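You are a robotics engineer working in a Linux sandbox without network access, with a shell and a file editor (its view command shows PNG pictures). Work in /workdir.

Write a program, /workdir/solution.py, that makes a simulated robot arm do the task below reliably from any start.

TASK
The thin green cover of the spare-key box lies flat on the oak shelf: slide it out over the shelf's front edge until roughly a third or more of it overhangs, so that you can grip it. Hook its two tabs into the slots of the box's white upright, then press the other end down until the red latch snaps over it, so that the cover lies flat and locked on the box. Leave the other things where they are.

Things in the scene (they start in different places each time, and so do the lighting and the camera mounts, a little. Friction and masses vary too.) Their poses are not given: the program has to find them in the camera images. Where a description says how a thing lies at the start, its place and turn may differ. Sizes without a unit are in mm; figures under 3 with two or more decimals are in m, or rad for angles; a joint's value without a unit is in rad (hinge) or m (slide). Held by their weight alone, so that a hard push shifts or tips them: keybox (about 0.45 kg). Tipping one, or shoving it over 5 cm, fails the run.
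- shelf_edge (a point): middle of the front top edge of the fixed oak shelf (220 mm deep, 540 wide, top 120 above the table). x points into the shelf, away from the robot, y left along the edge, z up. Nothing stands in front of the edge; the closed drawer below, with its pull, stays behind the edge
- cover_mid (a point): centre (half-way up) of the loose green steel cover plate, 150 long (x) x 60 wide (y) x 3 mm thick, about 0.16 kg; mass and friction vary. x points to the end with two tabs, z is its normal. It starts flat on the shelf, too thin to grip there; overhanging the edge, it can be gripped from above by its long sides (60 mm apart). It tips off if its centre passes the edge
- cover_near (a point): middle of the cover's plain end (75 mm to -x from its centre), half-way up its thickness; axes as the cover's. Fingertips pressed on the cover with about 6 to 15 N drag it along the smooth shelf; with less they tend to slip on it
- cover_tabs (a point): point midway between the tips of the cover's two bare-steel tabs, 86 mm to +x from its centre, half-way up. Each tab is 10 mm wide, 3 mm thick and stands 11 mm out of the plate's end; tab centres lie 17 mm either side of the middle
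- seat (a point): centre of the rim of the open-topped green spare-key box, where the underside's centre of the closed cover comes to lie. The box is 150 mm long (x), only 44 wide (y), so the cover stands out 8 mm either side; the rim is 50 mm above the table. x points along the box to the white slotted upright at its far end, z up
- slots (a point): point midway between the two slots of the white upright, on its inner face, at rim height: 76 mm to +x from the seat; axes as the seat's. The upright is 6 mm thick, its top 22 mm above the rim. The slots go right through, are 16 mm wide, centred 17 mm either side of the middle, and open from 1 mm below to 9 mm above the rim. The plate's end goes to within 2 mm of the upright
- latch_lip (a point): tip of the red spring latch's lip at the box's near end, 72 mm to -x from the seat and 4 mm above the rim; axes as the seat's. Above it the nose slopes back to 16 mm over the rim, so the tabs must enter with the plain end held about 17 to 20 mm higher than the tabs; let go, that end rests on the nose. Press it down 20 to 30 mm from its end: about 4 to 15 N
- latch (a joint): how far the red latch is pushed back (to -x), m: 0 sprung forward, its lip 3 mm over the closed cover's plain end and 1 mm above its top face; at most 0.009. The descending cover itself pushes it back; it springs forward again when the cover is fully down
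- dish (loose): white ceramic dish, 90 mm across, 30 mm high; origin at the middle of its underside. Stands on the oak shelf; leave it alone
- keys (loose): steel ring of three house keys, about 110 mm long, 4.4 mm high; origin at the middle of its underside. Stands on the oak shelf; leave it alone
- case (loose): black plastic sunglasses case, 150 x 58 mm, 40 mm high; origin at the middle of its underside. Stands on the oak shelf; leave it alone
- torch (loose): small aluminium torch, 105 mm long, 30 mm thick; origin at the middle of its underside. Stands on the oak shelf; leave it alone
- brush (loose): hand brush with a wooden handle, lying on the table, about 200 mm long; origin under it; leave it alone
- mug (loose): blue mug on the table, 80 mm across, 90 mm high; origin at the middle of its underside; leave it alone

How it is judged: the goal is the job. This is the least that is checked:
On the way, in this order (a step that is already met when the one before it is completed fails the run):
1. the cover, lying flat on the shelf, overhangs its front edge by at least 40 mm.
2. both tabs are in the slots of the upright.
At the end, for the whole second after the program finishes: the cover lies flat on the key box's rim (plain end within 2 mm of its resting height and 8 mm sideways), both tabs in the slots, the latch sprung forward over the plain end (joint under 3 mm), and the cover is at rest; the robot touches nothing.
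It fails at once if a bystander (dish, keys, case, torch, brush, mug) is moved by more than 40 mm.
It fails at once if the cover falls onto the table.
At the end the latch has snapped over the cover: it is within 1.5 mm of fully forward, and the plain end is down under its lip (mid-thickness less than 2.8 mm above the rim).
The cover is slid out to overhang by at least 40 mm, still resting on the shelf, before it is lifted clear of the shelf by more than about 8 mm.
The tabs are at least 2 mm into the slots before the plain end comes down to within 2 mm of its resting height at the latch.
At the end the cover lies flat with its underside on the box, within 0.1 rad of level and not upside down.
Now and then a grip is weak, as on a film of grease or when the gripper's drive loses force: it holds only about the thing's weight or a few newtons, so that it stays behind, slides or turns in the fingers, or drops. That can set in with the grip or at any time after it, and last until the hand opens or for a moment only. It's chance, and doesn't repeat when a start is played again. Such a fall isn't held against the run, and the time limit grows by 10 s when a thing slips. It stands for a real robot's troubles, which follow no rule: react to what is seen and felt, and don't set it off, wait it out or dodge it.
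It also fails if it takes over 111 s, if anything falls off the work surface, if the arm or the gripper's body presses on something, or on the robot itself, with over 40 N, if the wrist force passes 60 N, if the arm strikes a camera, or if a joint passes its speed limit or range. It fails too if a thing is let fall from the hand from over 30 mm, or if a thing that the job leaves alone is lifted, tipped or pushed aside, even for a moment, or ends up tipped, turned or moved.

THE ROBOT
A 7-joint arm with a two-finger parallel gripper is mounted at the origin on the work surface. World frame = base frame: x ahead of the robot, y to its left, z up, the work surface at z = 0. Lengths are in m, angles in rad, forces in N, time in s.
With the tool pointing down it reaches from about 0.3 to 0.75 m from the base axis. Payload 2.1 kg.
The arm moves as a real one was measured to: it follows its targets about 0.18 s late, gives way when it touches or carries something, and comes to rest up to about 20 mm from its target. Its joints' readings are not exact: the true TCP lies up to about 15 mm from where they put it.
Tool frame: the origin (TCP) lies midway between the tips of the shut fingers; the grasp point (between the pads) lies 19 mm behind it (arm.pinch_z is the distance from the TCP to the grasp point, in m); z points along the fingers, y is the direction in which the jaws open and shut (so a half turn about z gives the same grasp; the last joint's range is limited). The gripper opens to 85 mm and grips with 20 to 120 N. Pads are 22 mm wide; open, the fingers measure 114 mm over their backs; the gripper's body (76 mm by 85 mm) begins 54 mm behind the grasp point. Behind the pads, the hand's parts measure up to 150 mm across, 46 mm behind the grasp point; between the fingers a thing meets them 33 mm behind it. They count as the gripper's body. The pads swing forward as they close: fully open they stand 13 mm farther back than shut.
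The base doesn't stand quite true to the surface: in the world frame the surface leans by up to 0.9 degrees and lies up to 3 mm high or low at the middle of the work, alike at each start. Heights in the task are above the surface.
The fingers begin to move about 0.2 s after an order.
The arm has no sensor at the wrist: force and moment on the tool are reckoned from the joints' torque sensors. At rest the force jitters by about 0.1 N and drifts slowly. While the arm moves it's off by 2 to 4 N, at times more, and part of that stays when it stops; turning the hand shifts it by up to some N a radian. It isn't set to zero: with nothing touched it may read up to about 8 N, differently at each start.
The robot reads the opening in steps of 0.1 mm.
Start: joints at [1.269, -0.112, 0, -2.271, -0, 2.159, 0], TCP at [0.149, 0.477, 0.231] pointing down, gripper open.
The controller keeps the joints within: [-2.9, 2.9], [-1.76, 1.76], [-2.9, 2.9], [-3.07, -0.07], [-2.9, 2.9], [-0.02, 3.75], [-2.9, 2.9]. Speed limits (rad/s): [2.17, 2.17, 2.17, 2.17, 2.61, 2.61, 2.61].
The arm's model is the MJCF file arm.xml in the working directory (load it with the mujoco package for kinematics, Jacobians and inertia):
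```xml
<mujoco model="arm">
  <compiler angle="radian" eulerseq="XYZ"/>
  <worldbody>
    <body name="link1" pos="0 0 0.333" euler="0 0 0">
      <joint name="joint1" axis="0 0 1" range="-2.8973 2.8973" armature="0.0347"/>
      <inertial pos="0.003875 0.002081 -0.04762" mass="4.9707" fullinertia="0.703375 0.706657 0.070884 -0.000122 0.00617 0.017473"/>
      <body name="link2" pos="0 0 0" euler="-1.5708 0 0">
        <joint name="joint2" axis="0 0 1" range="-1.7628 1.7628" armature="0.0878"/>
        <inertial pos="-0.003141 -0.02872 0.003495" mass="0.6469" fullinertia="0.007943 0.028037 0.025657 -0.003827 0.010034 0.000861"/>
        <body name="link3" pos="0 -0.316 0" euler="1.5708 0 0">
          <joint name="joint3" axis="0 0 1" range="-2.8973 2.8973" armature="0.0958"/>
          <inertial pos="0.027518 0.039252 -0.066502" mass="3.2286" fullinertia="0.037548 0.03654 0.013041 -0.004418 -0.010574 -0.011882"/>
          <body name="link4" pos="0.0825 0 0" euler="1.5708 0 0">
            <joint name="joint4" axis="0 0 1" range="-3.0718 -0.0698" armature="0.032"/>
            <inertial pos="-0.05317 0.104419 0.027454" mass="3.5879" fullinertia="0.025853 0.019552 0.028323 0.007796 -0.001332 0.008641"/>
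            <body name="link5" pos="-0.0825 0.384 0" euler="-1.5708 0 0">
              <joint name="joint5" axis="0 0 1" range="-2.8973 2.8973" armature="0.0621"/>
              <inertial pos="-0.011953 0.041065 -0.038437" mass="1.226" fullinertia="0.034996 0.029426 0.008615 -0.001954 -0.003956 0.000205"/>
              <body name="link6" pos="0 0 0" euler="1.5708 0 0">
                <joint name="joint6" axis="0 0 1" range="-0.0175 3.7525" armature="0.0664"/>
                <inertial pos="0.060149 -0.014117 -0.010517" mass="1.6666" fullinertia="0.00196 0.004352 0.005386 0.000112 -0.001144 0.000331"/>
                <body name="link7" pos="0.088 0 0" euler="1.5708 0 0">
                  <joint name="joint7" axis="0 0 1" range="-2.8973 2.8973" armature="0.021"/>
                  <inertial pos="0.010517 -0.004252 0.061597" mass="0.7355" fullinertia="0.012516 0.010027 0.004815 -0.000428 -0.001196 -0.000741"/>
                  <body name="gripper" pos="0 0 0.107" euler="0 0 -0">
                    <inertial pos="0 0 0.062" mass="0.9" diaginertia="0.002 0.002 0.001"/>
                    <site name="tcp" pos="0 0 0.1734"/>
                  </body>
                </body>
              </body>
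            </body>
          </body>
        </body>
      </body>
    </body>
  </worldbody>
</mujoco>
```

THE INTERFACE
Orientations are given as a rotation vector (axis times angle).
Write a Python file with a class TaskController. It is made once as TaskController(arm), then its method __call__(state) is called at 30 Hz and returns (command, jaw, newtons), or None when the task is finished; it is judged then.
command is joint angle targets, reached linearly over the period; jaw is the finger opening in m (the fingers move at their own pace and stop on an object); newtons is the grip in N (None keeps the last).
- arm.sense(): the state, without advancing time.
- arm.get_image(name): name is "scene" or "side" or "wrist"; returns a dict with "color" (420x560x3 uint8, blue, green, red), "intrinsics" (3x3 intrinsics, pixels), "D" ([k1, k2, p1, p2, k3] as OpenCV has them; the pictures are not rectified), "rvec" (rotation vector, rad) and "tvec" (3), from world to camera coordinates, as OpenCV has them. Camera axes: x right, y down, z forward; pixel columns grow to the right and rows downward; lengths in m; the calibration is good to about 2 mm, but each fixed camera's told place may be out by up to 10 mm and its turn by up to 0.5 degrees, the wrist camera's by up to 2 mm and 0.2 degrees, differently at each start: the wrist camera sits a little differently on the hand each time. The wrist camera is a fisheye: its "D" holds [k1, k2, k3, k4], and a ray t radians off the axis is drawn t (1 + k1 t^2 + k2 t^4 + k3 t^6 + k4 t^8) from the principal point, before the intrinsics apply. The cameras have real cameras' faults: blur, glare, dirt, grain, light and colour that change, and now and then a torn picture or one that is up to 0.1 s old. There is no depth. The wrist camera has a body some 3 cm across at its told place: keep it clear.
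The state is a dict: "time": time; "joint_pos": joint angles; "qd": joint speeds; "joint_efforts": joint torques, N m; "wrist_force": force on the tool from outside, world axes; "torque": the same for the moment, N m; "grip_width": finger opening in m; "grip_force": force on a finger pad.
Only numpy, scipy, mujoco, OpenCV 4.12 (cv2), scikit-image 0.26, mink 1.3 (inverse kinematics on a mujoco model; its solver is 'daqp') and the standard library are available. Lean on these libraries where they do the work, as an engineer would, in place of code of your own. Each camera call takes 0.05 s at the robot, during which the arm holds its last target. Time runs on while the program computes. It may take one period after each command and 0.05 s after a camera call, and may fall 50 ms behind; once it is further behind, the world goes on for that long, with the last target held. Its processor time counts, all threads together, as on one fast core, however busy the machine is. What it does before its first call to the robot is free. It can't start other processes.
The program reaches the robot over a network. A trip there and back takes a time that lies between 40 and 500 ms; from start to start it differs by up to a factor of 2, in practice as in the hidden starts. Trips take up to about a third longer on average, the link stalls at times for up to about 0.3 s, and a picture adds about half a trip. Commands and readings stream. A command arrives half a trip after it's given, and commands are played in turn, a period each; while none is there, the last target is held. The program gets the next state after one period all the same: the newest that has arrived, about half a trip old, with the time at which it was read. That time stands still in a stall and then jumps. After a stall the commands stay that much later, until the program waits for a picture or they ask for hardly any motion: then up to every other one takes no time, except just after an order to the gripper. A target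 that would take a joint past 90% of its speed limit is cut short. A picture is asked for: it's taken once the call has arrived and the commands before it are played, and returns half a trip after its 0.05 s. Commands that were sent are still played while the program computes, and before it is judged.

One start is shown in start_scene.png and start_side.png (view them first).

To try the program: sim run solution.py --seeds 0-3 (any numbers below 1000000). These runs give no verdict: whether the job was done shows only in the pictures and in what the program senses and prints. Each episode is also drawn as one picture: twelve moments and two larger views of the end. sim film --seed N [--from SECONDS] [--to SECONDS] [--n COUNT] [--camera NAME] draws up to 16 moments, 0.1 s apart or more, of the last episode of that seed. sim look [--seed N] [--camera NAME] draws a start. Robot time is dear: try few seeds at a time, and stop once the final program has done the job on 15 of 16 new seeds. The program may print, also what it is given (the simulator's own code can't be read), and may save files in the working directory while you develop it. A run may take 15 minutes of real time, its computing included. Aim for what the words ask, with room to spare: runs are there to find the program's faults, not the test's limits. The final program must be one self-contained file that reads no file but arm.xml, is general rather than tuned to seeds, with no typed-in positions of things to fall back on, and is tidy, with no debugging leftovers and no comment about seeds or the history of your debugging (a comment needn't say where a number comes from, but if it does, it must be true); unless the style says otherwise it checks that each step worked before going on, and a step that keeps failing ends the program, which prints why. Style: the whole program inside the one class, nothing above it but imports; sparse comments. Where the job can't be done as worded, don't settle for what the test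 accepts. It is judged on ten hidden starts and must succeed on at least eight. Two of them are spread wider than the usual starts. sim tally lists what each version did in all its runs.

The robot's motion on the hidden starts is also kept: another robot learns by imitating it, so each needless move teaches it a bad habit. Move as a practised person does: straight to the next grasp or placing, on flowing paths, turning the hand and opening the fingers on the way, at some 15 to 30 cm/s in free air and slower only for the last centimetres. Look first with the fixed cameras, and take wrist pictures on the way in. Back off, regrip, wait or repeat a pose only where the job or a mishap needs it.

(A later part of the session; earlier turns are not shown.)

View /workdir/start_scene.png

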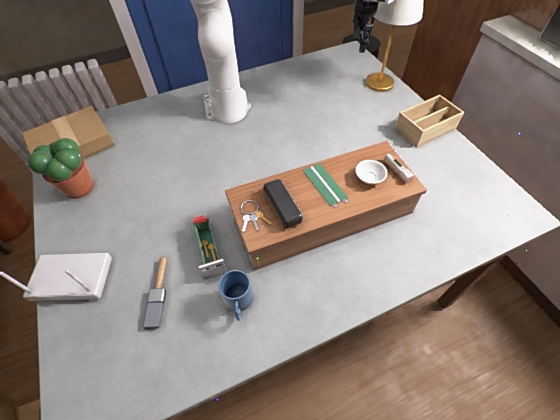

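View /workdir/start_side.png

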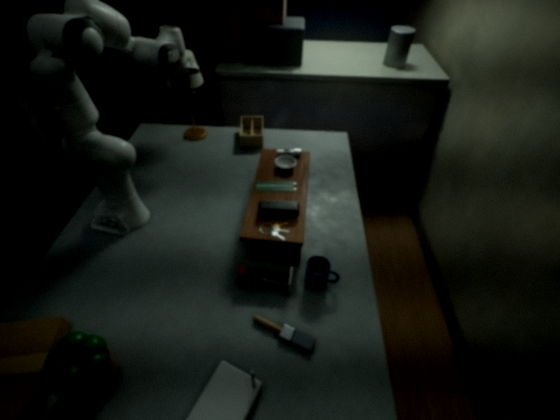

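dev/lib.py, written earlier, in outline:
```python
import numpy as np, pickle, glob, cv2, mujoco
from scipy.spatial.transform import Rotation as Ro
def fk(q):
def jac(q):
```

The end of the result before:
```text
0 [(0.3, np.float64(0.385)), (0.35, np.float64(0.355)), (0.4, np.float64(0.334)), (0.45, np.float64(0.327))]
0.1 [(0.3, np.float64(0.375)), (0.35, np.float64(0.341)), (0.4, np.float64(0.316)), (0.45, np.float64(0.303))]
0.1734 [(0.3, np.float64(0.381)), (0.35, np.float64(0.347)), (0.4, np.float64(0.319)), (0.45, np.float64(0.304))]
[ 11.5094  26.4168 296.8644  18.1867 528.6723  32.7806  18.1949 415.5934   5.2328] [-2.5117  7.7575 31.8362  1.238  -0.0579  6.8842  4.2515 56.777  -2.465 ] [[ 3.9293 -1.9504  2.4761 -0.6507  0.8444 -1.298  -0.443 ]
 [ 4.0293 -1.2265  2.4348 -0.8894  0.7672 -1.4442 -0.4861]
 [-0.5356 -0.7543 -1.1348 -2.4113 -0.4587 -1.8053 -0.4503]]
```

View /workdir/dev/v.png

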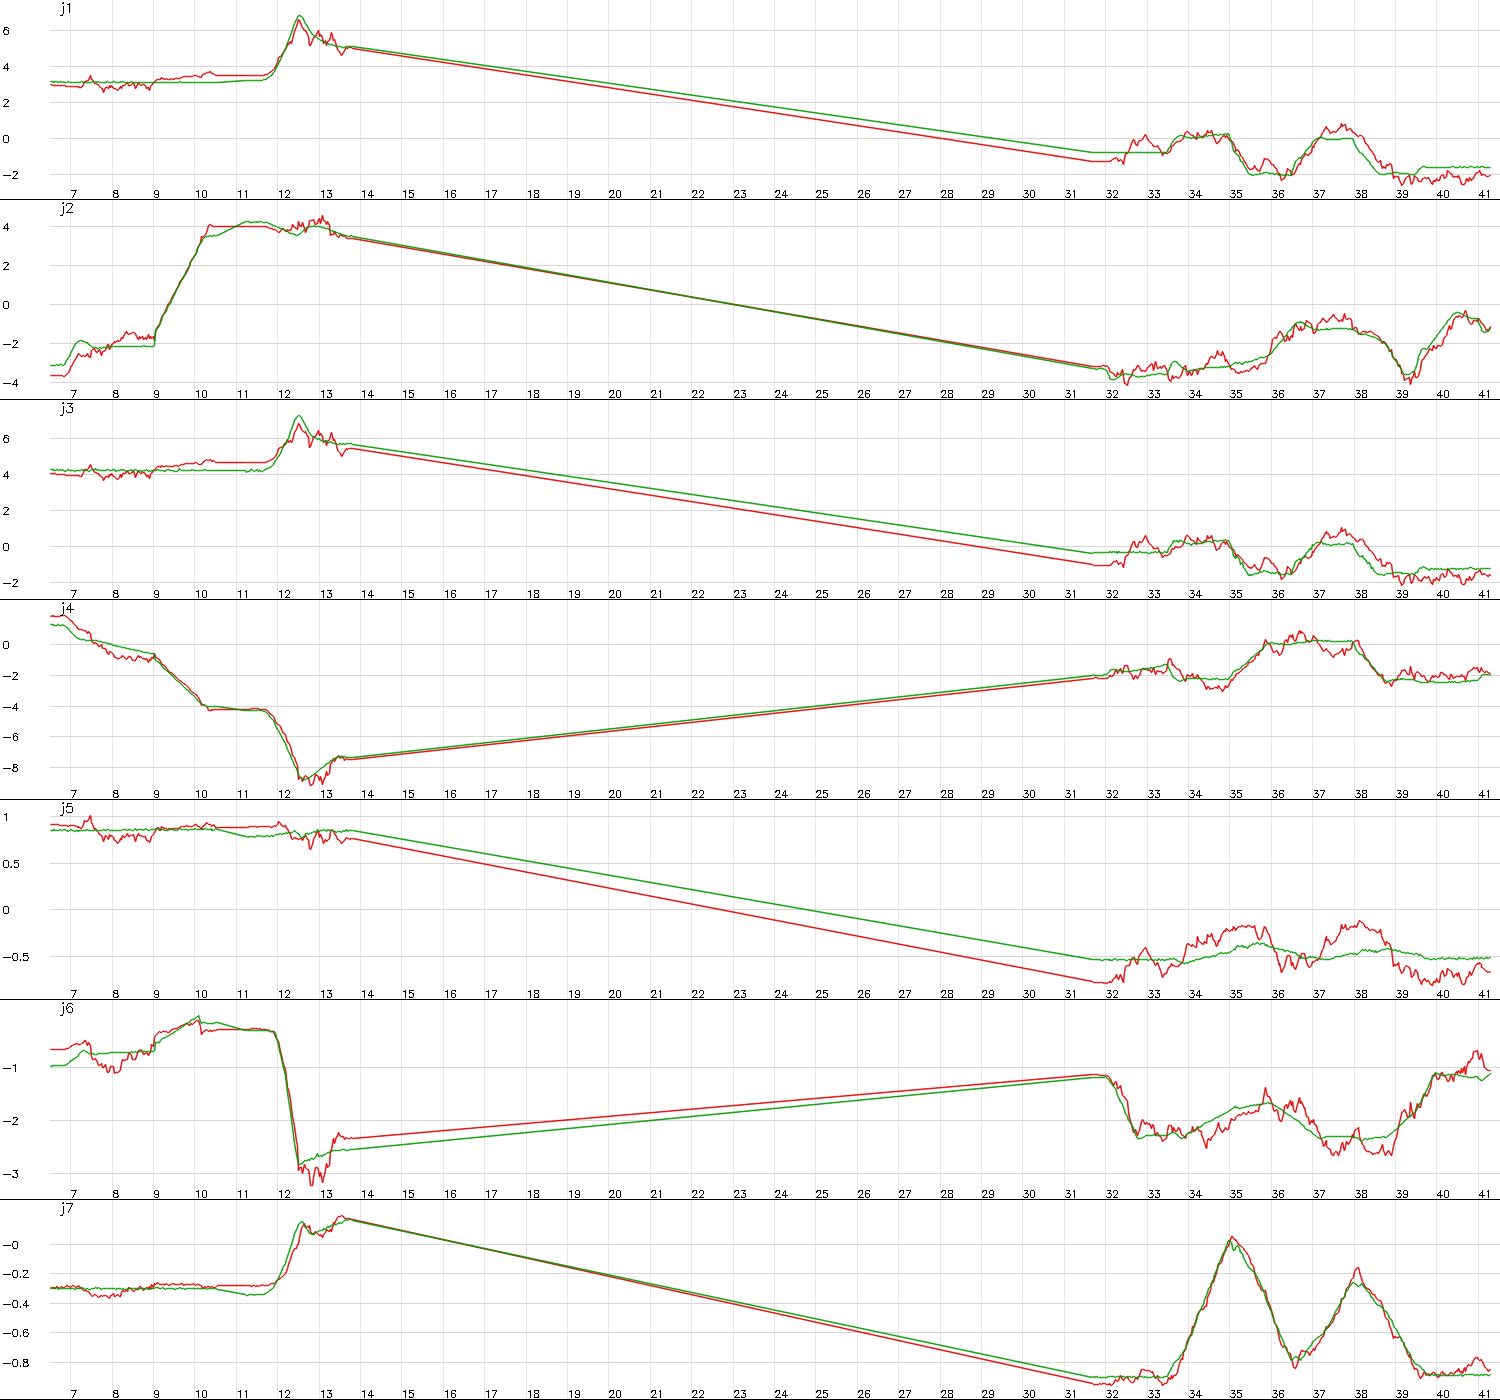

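```bash
cd /workdir/dev; cat > a5.py <<'E'
from lib import *
log,ims=pickle.load(open('/workdir/dev/data/p1.pkl','rb'))
A=lambda k:np.array([l[k] for l in log])
t=A('time');q=A('joint_pos');c=A('cmd');tau=A('joint_efforts');qd=A('qd');W=np.c_[A('wrist_force'),A('torque')]
G=[]
for a,v in zip(q,qd):
    d.qpos[:]=a;d.qvel[:]=v;mujoco.mj_forward(m,d);G.append(d.qfrc_bias.copy())
G=np.array(G)
Rr=np.array([tau[k]-G[k]+jac(q[k]).T@W[k] for k in range(len(t))])
plot([('j%d'%(j+1),t,np.c_[Rr[:,j],np.clip(qd[:,j]*10,-1,1)]) for j in range(7)])
E
python a5.py
```

View /workdir/dev/v.png

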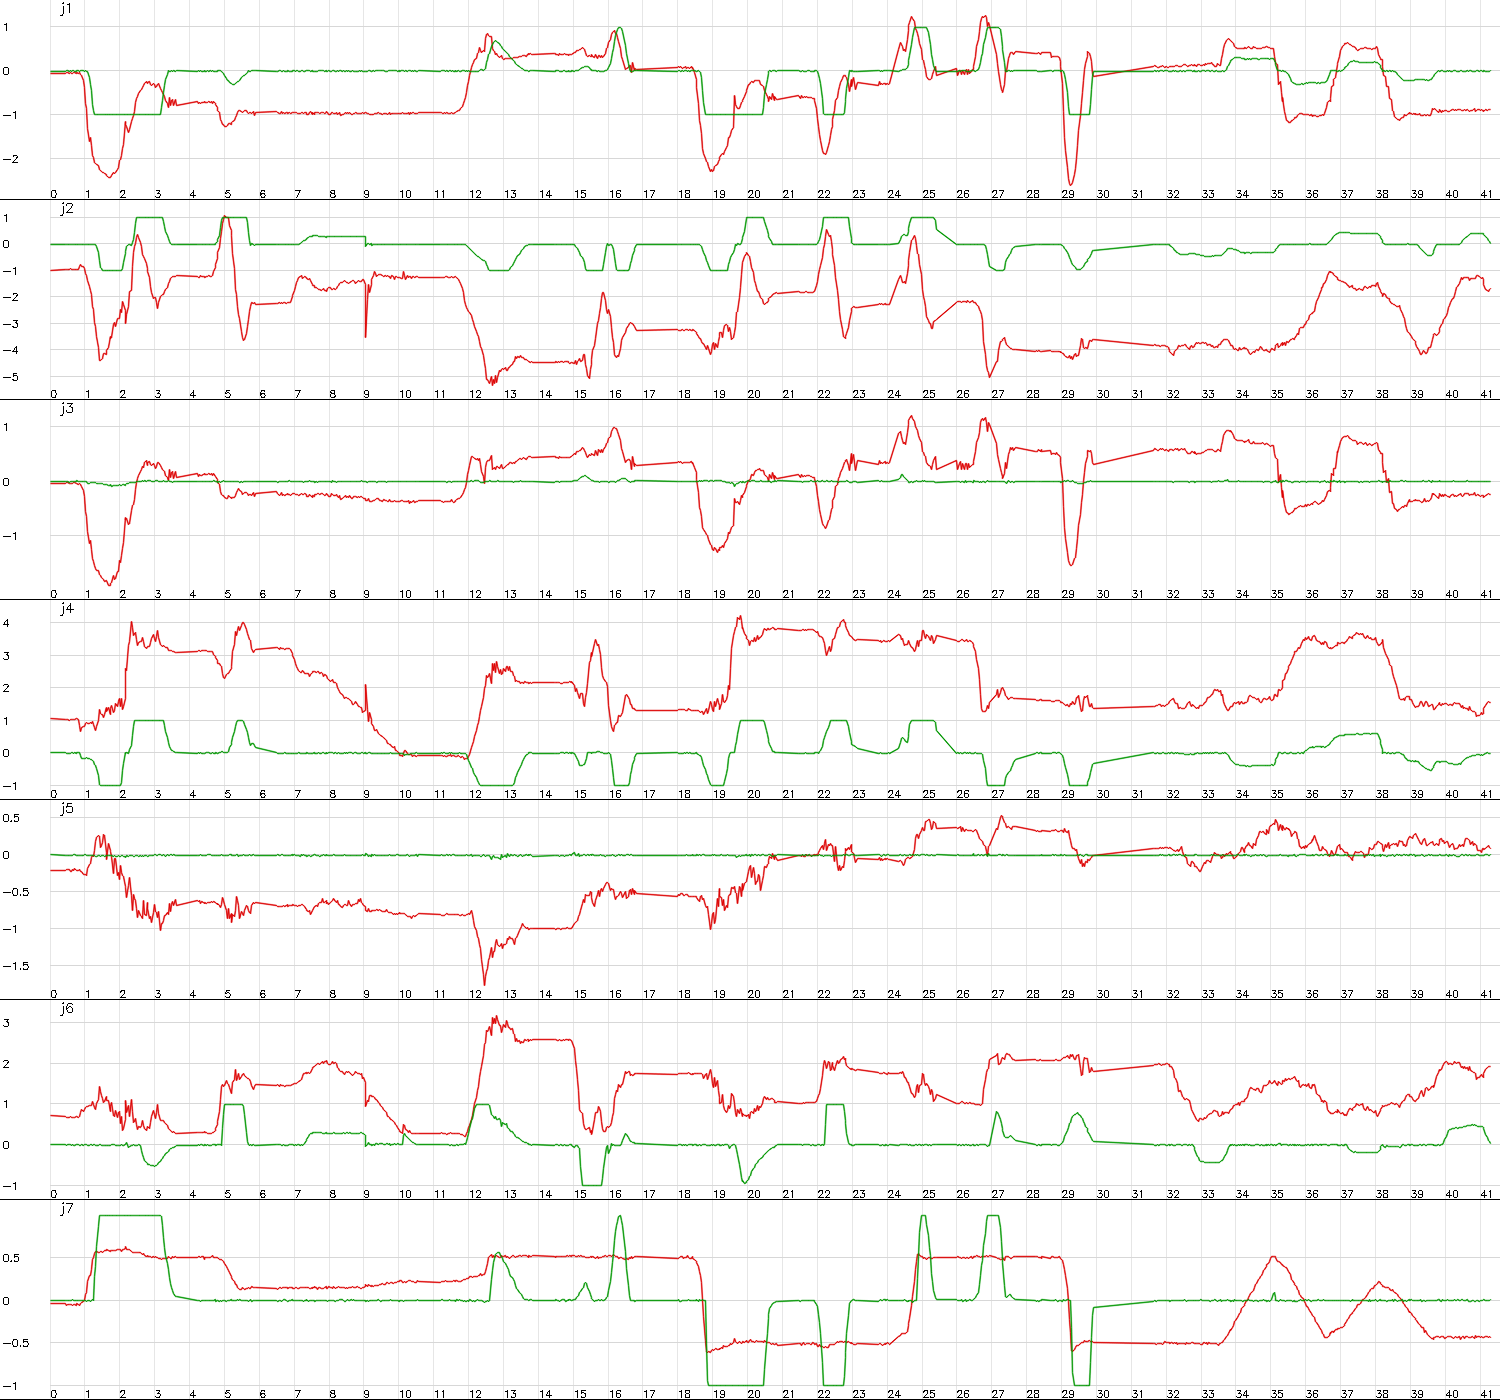

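```bash
cd /workdir/dev; cat > a5.py <<'E'
from lib import *
log,ims=pickle.load(open('/workdir/dev/data/p1.pkl','rb'))
A=lambda k:np.array([l[k] for l in log])
t=A('time');q=A('joint_pos');c=A('cmd');tau=A('joint_efforts');qd=A('qd');W=np.c_[A('wrist_force'),A('torque')]
G=[]
for a,v in zip(q,qd):
    d.qpos[:]=a;d.qvel[:]=v;mujoco.mj_forward(m,d);G.append(d.qfrc_bias.copy())
G=np.array(G)
def jf(a,off):
    J=jac(a);p,R=fk(a);r=-R[:,2]*off
    J=J.copy();J[:3]+=np.cross(J[3:].T,r).T;return J
for off in(0,.1,.15,.16,.1734,.2):
    Rr=np.array([tau[k]-G[k]+jf(q[k],off).T@W[k] for k in range(len(t))]);print(off,np.median(np.abs(np.diff(Rr,2,axis=0)),0),Rr[:,4].std())
Rr=np.array([tau[k]-G[k]+jf(q[k],.1734).T@W[k] for k in range(len(t))])
ks=[0]+sorted(set(i['k'] for i in ims if i['k']>0))+[len(t)]
def fit(segs,delay,off,show=False):
    X=[];Y=[];T=[]
    for si,s in enumerate(segs):
        a,b=ks[s],ks[s+1]
        tk=np.arange(b-a)/30; t0=np.median((t[a:b]-tk)[3:])
        for k in range(a+2,b):
            cc=np.array([np.interp(t[k]-delay,t0+tk,c[a:b,j]) for j in range(7)])
            e=cc-q[k];J=jf(q[k],off);v=qd[k]
            X.append(np.c_[np.diag(e),J[:3].T@J[:3]@e,J[3:].T@J[3:]@e,-np.diag(v),-J[:3].T@J[:3]@v,-J[3:].T@J[3:]@v,np.eye(7)]);Y.append(Rr[k]);T.append(t[k])
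    X=np.vstack(X);Y=np.hstack(Y);w=np.linalg.lstsq(X,Y,rcond=None)[0];r=Y-X@w
    if show:
        print(w[:9],w[9:18],w[18:].reshape(-1,7));plot([('j%d'%(j+1),T,np.c_[Y.reshape(-1,7)[:,j],(X@w).reshape(-1,7)[:,j]]) for j in range(7)])
    return round(float(r.std()),3)
segs=[1,6,7,len(ks)-2]
for off in (0,.1,.1734):
    print(off,[(dl,fit(segs,dl,off)) for dl in (.3,.35,.38,.4,.45)])
fit(segs,.38,.1734,True)
E
python a5.py
```

View /workdir/dev/v.png

```text
0 [0.0349 0.0613 0.0357 0.0588 0.0353 0.0449 0.0133] 0.46514174767911026
0.1 [0.035  0.0474 0.0335 0.0433 0.0209 0.0265 0.0133] 0.2180737205868175
0.15 [0.0352 0.0432 0.0331 0.0343 0.0156 0.0179 0.0133] 0.16907974277695012
0.16 [0.0352 0.0424 0.0337 0.034  0.0147 0.017  0.0133] 0.17328847231249814
0.1734 [0.0352 0.0429 0.0337 0.0337 0.0134 0.0167 0.0133] 0.18626683978911374
0.2 [0.0349 0.044  0.0331 0.0336 0.0152 0.0194 0.0133] 0.23074057229615386
0 [(0.3, 0.384), (0.35, 0.366), (0.38, 0.355), (0.4, 0.348), (0.45, 0.339)]
0.1 [(0.3, 0.378), (0.35, 0.357), (0.38, 0.344), (0.4, 0.336), (0.45, 0.324)]
0.1734 [(0.3, 0.376), (0.35, 0.353), (0.38, 0.339), (0.4, 0.331), (0.45, 0.317)]
[  3.1512  18.1321  29.627   16.3117  53.911   20.4688  11.3375 179.3853  11.378 ] [-2.1234  2.5816 48.4888  3.1189  1.5875  1.8922  1.6827 25.0146  0.4675] [[-0.2146 -0.7086  0.1134  0.4032 -0.0699 -0.0104 -0.0597]]
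```

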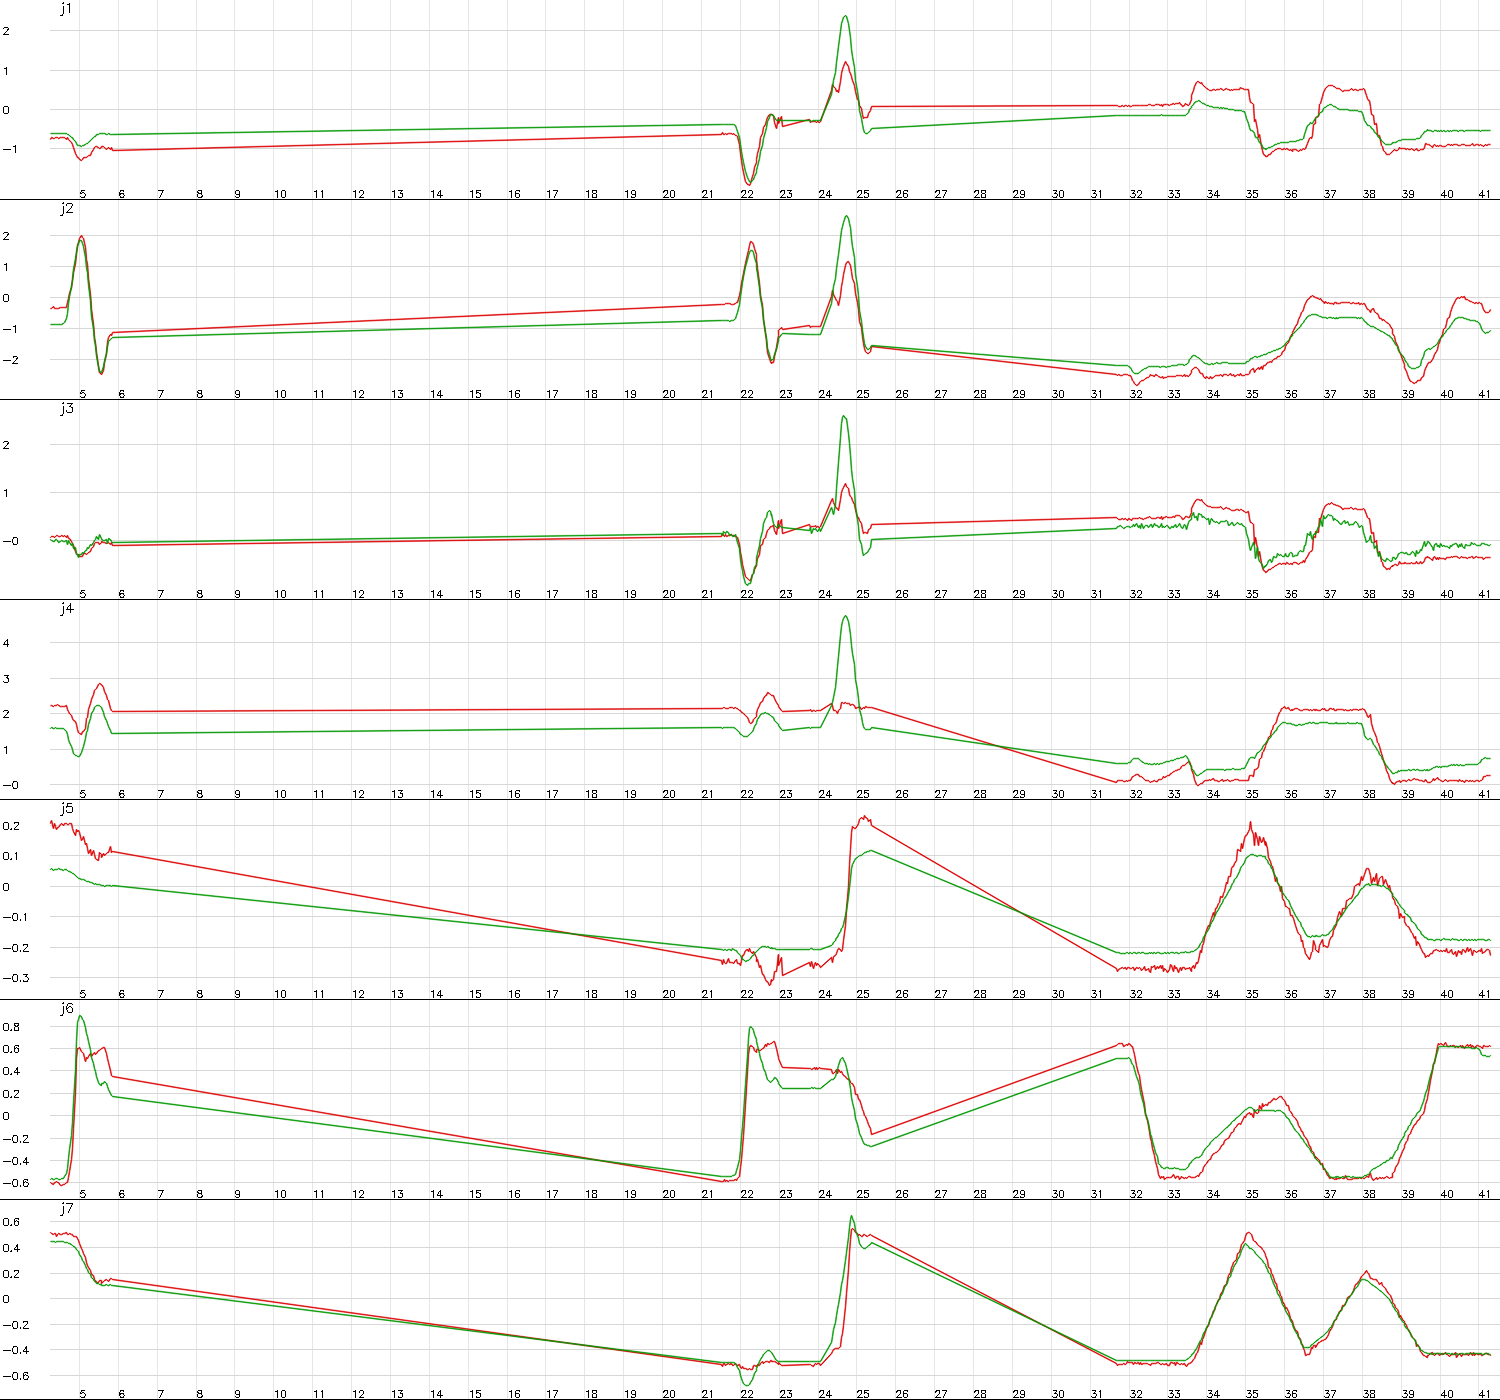

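```bash
cd /workdir/dev; sed -i 's/^segs=.*/segs=[1,6,len(ks)-2]/; s/(.3,.35,.38,.4,.45)/(.35,.38,.4,.42,.45)/; s/^fit(segs,.38/fit(segs,.41/' a5.py; cat >> a5.py <<'E'
Kq=np.diag([40,30,50,25,35,25,10.]);Kx=np.diag([400,400,400,15,15,15.])
for im in ims:
    k=im['k']-1
    if k>0 and im['name']=='wrist':
        e=c[k]-q[k];J=jf(q[k],.1734)
        print('%.1f'%t[k],Rr[k],(Kq+J.T@Kx@J)@e-Rr[k])
E
python a5.py
```

View /workdir/dev/v.png

```text
0 [0.0349 0.0613 0.0357 0.0588 0.0353 0.0449 0.0133] 0.46514174767911026
0.1 [0.035  0.0474 0.0335 0.0433 0.0209 0.0265 0.0133] 0.2180737205868175
0.15 [0.0352 0.0432 0.0331 0.0343 0.0156 0.0179 0.0133] 0.16907974277695012
0.16 [0.0352 0.0424 0.0337 0.034  0.0147 0.017  0.0133] 0.17328847231249814
0.1734 [0.0352 0.0429 0.0337 0.0337 0.0134 0.0167 0.0133] 0.18626683978911374
0.2 [0.0349 0.044  0.0331 0.0336 0.0152 0.0194 0.0133] 0.23074057229615386
0 [(0.35, 0.236), (0.38, 0.201), (0.4, 0.176), (0.42, 0.154), (0.45, 0.132)]
0.1 [(0.35, 0.225), (0.38, 0.184), (0.4, 0.154), (0.42, 0.123), (0.45, 0.082)]
0.1734 [(0.35, 0.221), (0.38, 0.179), (0.4, 0.148), (0.42, 0.114), (0.45, 0.065)]
[ 42.845   28.3842  32.4207  31.6637  65.0117  23.0462  11.6065 273.6606  13.1874] [ 5.633   5.1963 -8.7478  6.9185  5.6306  2.1693  1.5986 32.3798  0.6956] [[ 0.1981 -0.3084  0.2157  0.054  -0.0643 -0.0593 -0.0437]]
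3.6 [-0.6406 -0.3104  0.1562  2.2085  0.2209 -0.6078  0.5137] [-0.284  -0.2505 -0.2804  0.1941 -0.0546  0.1265  0.0617]
5.8 [-1.0211 -1.1155 -0.0921  2.0686  0.1162  0.3533  0.1544] [-0.179  -0.4023 -0.19    0.4608 -0.0274  0.1648  0.043 ]
10.5 [-0.9796 -1.0288 -0.0873 -0.2961  0.0645  0.0764  0.2296] [-0.2383  6.3689 -0.1991 -2.9248  0.0396  0.7622 -0.0311]
13.8 [ 0.4214 -2.8164  0.6444  0.5286 -0.1177  0.958   0.523 ] [ 0.5041  7.736   0.5703 -7.4603  0.3631 -2.4635  0.0823]
16.8 [ 0.0447 -1.948   0.2434  0.1941  0.2443  0.6031  0.5147] [-0.1301 -0.391  -0.1391  0.096  -0.0237  0.0927  0.0377]
20.8 [-0.6474 -0.1669  0.0808  2.1617 -0.2541 -0.5781 -0.51  ] [-0.2134 -0.1455 -0.2277  0.2631  0.0601  0.1378  0.0445]
23.1 [-0.4286 -1.0039  0.1583  2.08   -0.2904  0.4384 -0.521 ] [-0.1498 -0.1914 -0.1245  0.5319  0.109   0.1687  0.0634]
25.4 [ 0.0953 -1.5472  0.3358  2.1867  0.2002 -0.1635  0.5001] [-0.4844  0.5058 -0.4544  0.8622  0.0513  0.1483  0.056 ]
27.6 [ 0.3842 -2.473   0.4796  0.2125  0.1891  0.6157  0.5151] [-0.2901 -0.1135 -0.2551 -0.038   0.0627  0.0998  0.052 ]
29.9 [-0.0377 -2.3543  0.2378  0.1926 -0.3144  0.6132 -0.4825] [-0.1383 -0.3334 -0.0252  0.0443  0.1186  0.122   0.0194]
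```

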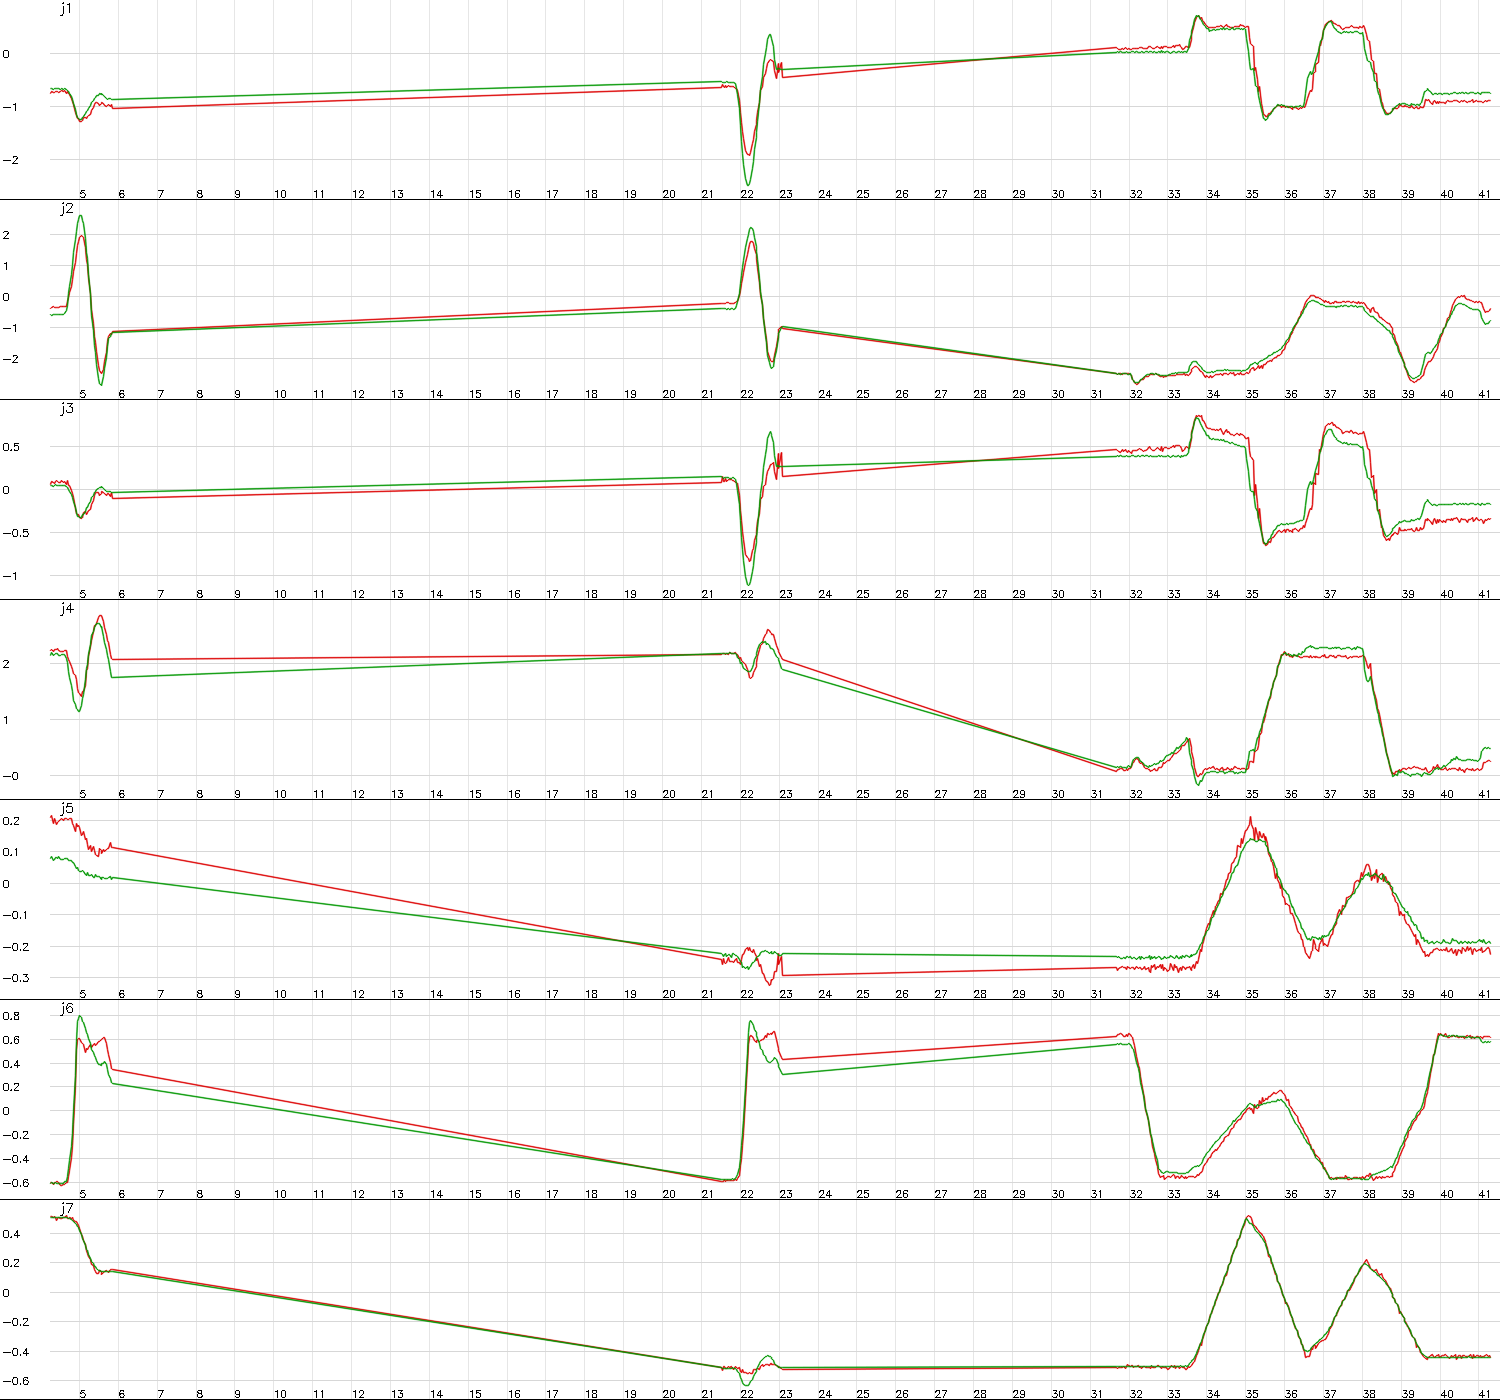

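```bash
cd /workdir/dev; sed -i 's/(.35,.38,.4,.42,.45)/(.44,.45,.46,.47,.48,.5)/; s/^fit(segs,.41/fit(segs,.465/' a5.py; cat >> a5.py <<'E'
plot([('j%d'%(j+1),t,np.c_[Rr[:,j],np.clip(qd[:,j]*20,-.3,.3)]) for j in range(7)])
for j in range(7):
  for nm,w in(('shelf',t<18),('box',t>20)):
    acc=np.abs(np.gradient(qd,axis=0)).max(1)
    print(j+1,nm,[ (round(np.median(Rr[s,j]),2),s.sum()) for s in (w&(qd[:,j]>.01)&(acc<.01),w&(qd[:,j]<-.01)&(acc<.01)) if s.any()])
E
python a5.py | tail -n +7
```

View /workdir/dev/v.png

```text
0 [(0.44, 0.137), (0.45, 0.132), (0.46, 0.13), (0.47, 0.131), (0.48, 0.136), (0.5, 0.153)]
0.1 [(0.44, 0.093), (0.45, 0.082), (0.46, 0.075), (0.47, 0.073), (0.48, 0.078), (0.5, 0.101)]
0.1734 [(0.44, 0.08), (0.45, 0.065), (0.46, 0.053), (0.47, 0.049), (0.48, 0.054), (0.5, 0.082)]
[ 45.6506  31.0205  33.8711  27.6814 203.2623  25.2324  10.1575 369.4173  14.7998] [ 4.3755  5.2719 -9.674   5.5448  1.2682  1.7968  0.9052 31.1033  1.6404] [[ 0.2908  0.0524  0.2912 -0.1894 -0.0573 -0.0928 -0.0497]]
3.6 [-0.6406 -0.3104  0.1562  2.2085  0.2209 -0.6078  0.5137] [-0.284  -0.2505 -0.2804  0.1941 -0.0546  0.1265  0.0617]
5.8 [-1.0211 -1.1155 -0.0921  2.0686  0.1162  0.3533  0.1544] [-0.179  -0.4023 -0.19    0.4608 -0.0274  0.1648  0.043 ]
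10.5 [-0.9796 -1.0288 -0.0873 -0.2961  0.0645  0.0764  0.2296] [-0.2383  6.3689 -0.1991 -2.9248  0.0396  0.7622 -0.0311]
13.8 [ 0.4214 -2.8164  0.6444  0.5286 -0.1177  0.958   0.523 ] [ 0.5041  7.736   0.5703 -7.4603  0.3631 -2.4635  0.0823]
16.8 [ 0.0447 -1.948   0.2434  0.1941  0.2443  0.6031  0.5147] [-0.1301 -0.391  -0.1391  0.096  -0.0237  0.0927  0.0377]
20.8 [-0.6474 -0.1669  0.0808  2.1617 -0.2541 -0.5781 -0.51  ] [-0.2134 -0.1455 -0.2277  0.2631  0.0601  0.1378  0.0445]
23.1 [-0.4286 -1.0039  0.1583  2.08   -0.2904  0.4384 -0.521 ] [-0.1498 -0.1914 -0.1245  0.5319  0.109   0.1687  0.0634]
25.4 [ 0.0953 -1.5472  0.3358  2.1867  0.2002 -0.1635  0.5001] [-0.4844  0.5058 -0.4544  0.8622  0.0513  0.1483  0.056 ]
27.6 [ 0.3842 -2.473   0.4796  0.2125  0.1891  0.6157  0.5151] [-0.2901 -0.1135 -0.2551 -0.038   0.0627  0.0998  0.052 ]
29.9 [-0.0377 -2.3543  0.2378  0.1926 -0.3144  0.6132 -0.4825] [-0.1383 -0.3334 -0.0252  0.0443  0.1186  0.122   0.0194]
1 shelf [(np.float64(0.36), np.int64(18))]
1 box [(np.float64(0.53), np.int64(78)), (np.float64(-1.01), np.int64(67))]
2 shelf [(np.float64(-0.23), np.int64(55)), (np.float64(-2.69), np.int64(34))]
2 box [(np.float64(-0.14), np.int64(77)), (np.float64(-2.5), np.int64(116))]
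3 shelf []
3 box [(np.float64(0.76), np.int64(2))]
4 shelf [(np.float64(2.16), np.int64(5)), (np.float64(0.44), np.int64(40))]
4 box [(np.float64(2.13), np.int64(75)), (np.float64(0.13), np.int64(110))]
5 shelf []
5 box []
6 shelf [(np.float64(0.59), np.int64(84)), (np.float64(-0.56), np.int64(2))]
6 box [(np.float64(0.63), np.int64(45)), (np.float64(-0.55), np.int64(56))]
7 shelf [(np.float64(0.52), np.int64(21))]
7 box [(np.float64(0.53), np.int64(7)), (np.float64(-0.51), np.int64(4))]
```

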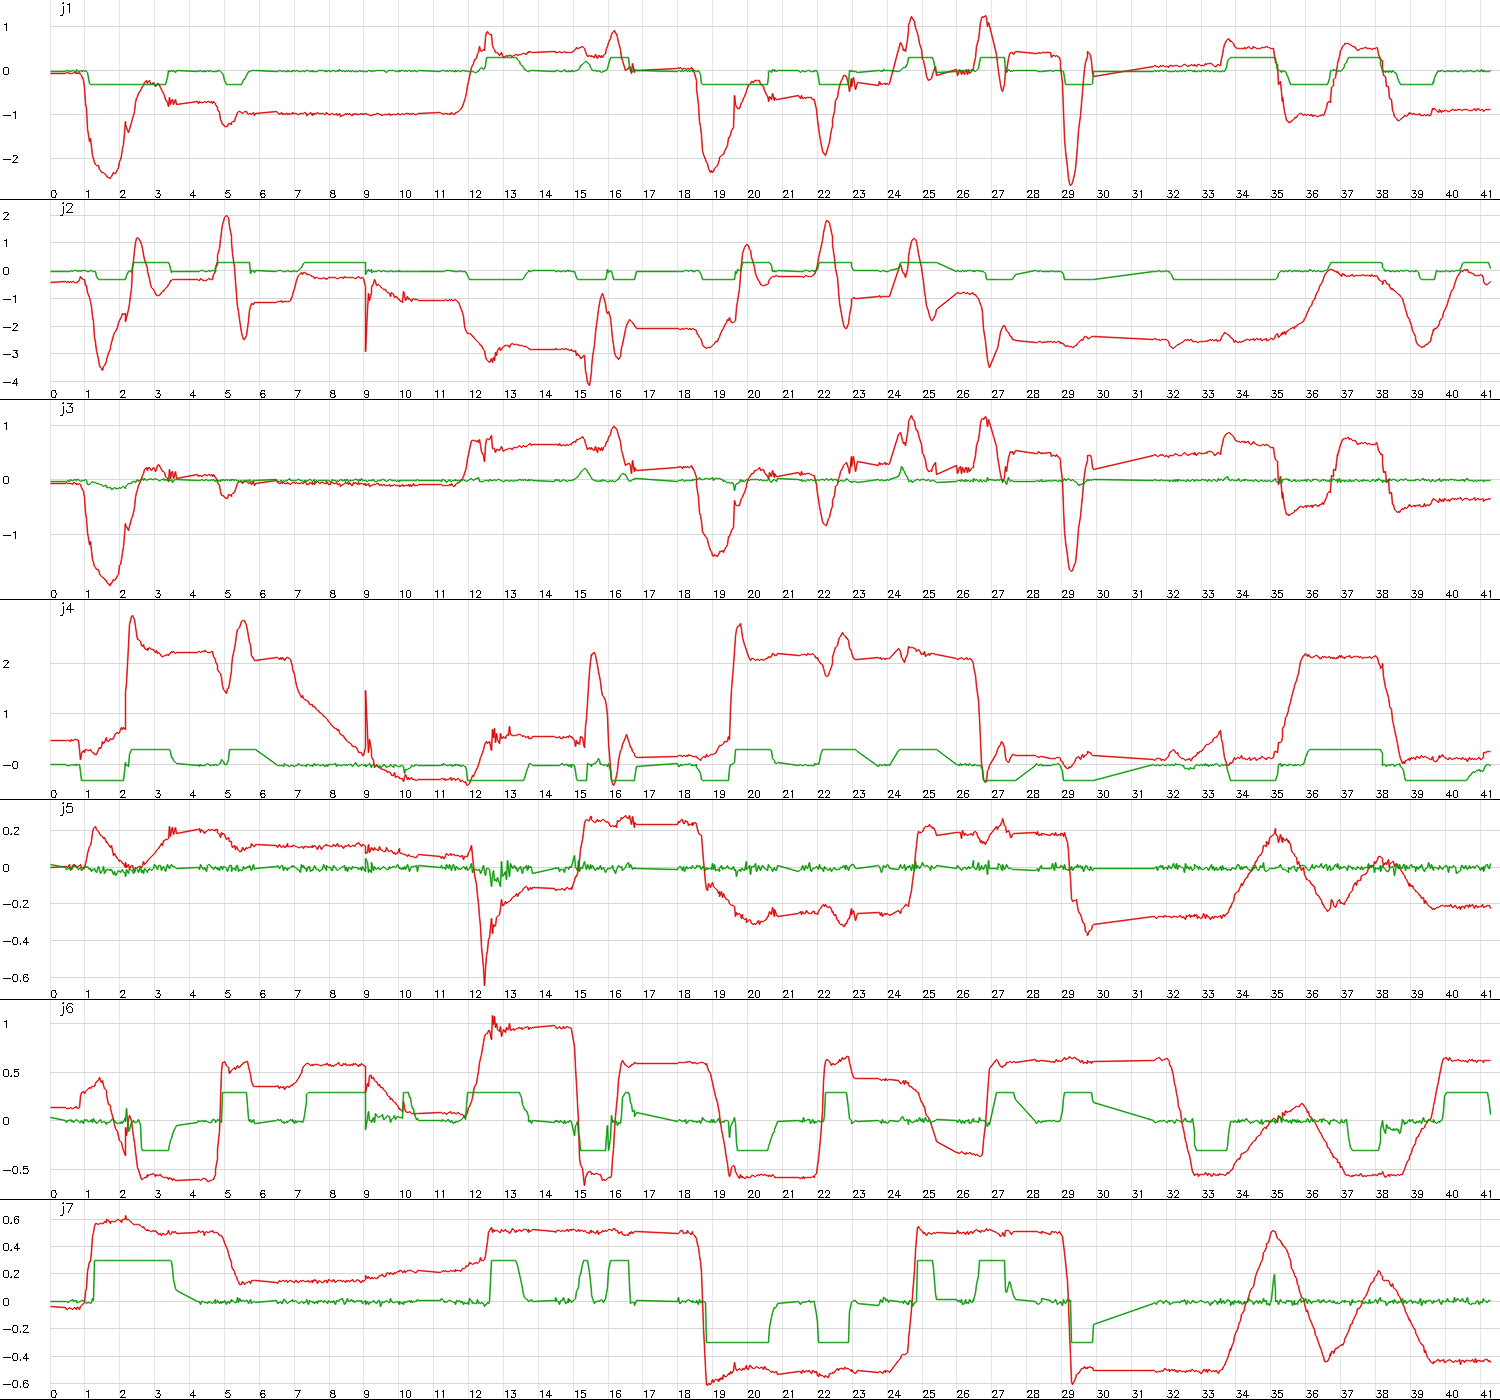

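```bash
cd /workdir/dev; cat > a6.py <<'E'
from lib import *
log,ims=pickle.load(open('/workdir/dev/data/p1.pkl','rb'))
w=[i['color'] for i in ims if i['name']=='wrist']
Z=lambda a,x,y,W,H,s:cv2.resize(a[y:y+H,x:x+W],None,fx=s,fy=s,interpolation=cv2.INTER_CUBIC)
r1=np.hstack([Z(w[7],230,100,100,220,4),Z(w[8],175,110,100,220,4),Z(w[6],230,150,100,220,4),Z(w[9],235,150,100,220,4)])
sc=[i['color'] for i in ims if i['name']=='scene'];sd=[i['color'] for i in ims if i['name']=='side']
r2=np.hstack([Z(w[5],180,170,66,100,6),Z(sc[2],145,185,66,100,6),Z(sd[0],190,240,134,100,6)])
cv2.imwrite('v.png',np.vstack([r1,np.pad(r2,((0,0),(0,1600-r2.shape[1]),(0,0)))]))
for i in ims:
    if i['name']=='wrist':
        p,R=fk(i['st']['joint_pos']);Rc=Ro.from_rotvec(np.ravel(i['rvec'])).as_matrix();c=-Rc.T@np.ravel(i['tvec']);print(p,R.T@(c-p),Ro.from_matrix(R.T@Rc.T).as_rotvec())
E
python a6.py
```

View /workdir/dev/v.png

```text
[0.5159 0.124  0.2438] [-0.0752  0.0147 -0.1412] [-0.2351  0.2347 -1.5568]
[0.5526 0.1247 0.1544] [-0.0752  0.0147 -0.1412] [-0.2351  0.2346 -1.5568]
[0.5572 0.1256 0.1284] [-0.0752  0.0147 -0.1412] [-0.2351  0.2347 -1.5568]
[0.5137 0.1392 0.1283] [-0.0753  0.0147 -0.1412] [-0.235   0.2346 -1.5568]
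[0.4512 0.1441 0.164 ] [-0.0752  0.0147 -0.1412] [-0.2351  0.2347 -1.5568]
[ 0.437  -0.2445  0.1949] [-0.0752  0.0147 -0.1412] [-0.2351  0.2347 -1.5568]
[ 0.4343 -0.3233  0.1255] [-0.0752  0.0147 -0.1412] [-0.2351  0.2347 -1.5568]
[ 0.5146 -0.327   0.0954] [-0.0753  0.0147 -0.1412] [-0.235   0.2346 -1.5568]
[ 0.4999 -0.2721  0.0925] [-0.0753  0.0147 -0.1412] [-0.235   0.2346 -1.5568]
[ 0.431  -0.3296  0.0877] [-0.0753  0.0147 -0.1412] [-0.235   0.2347 -1.5568]
```

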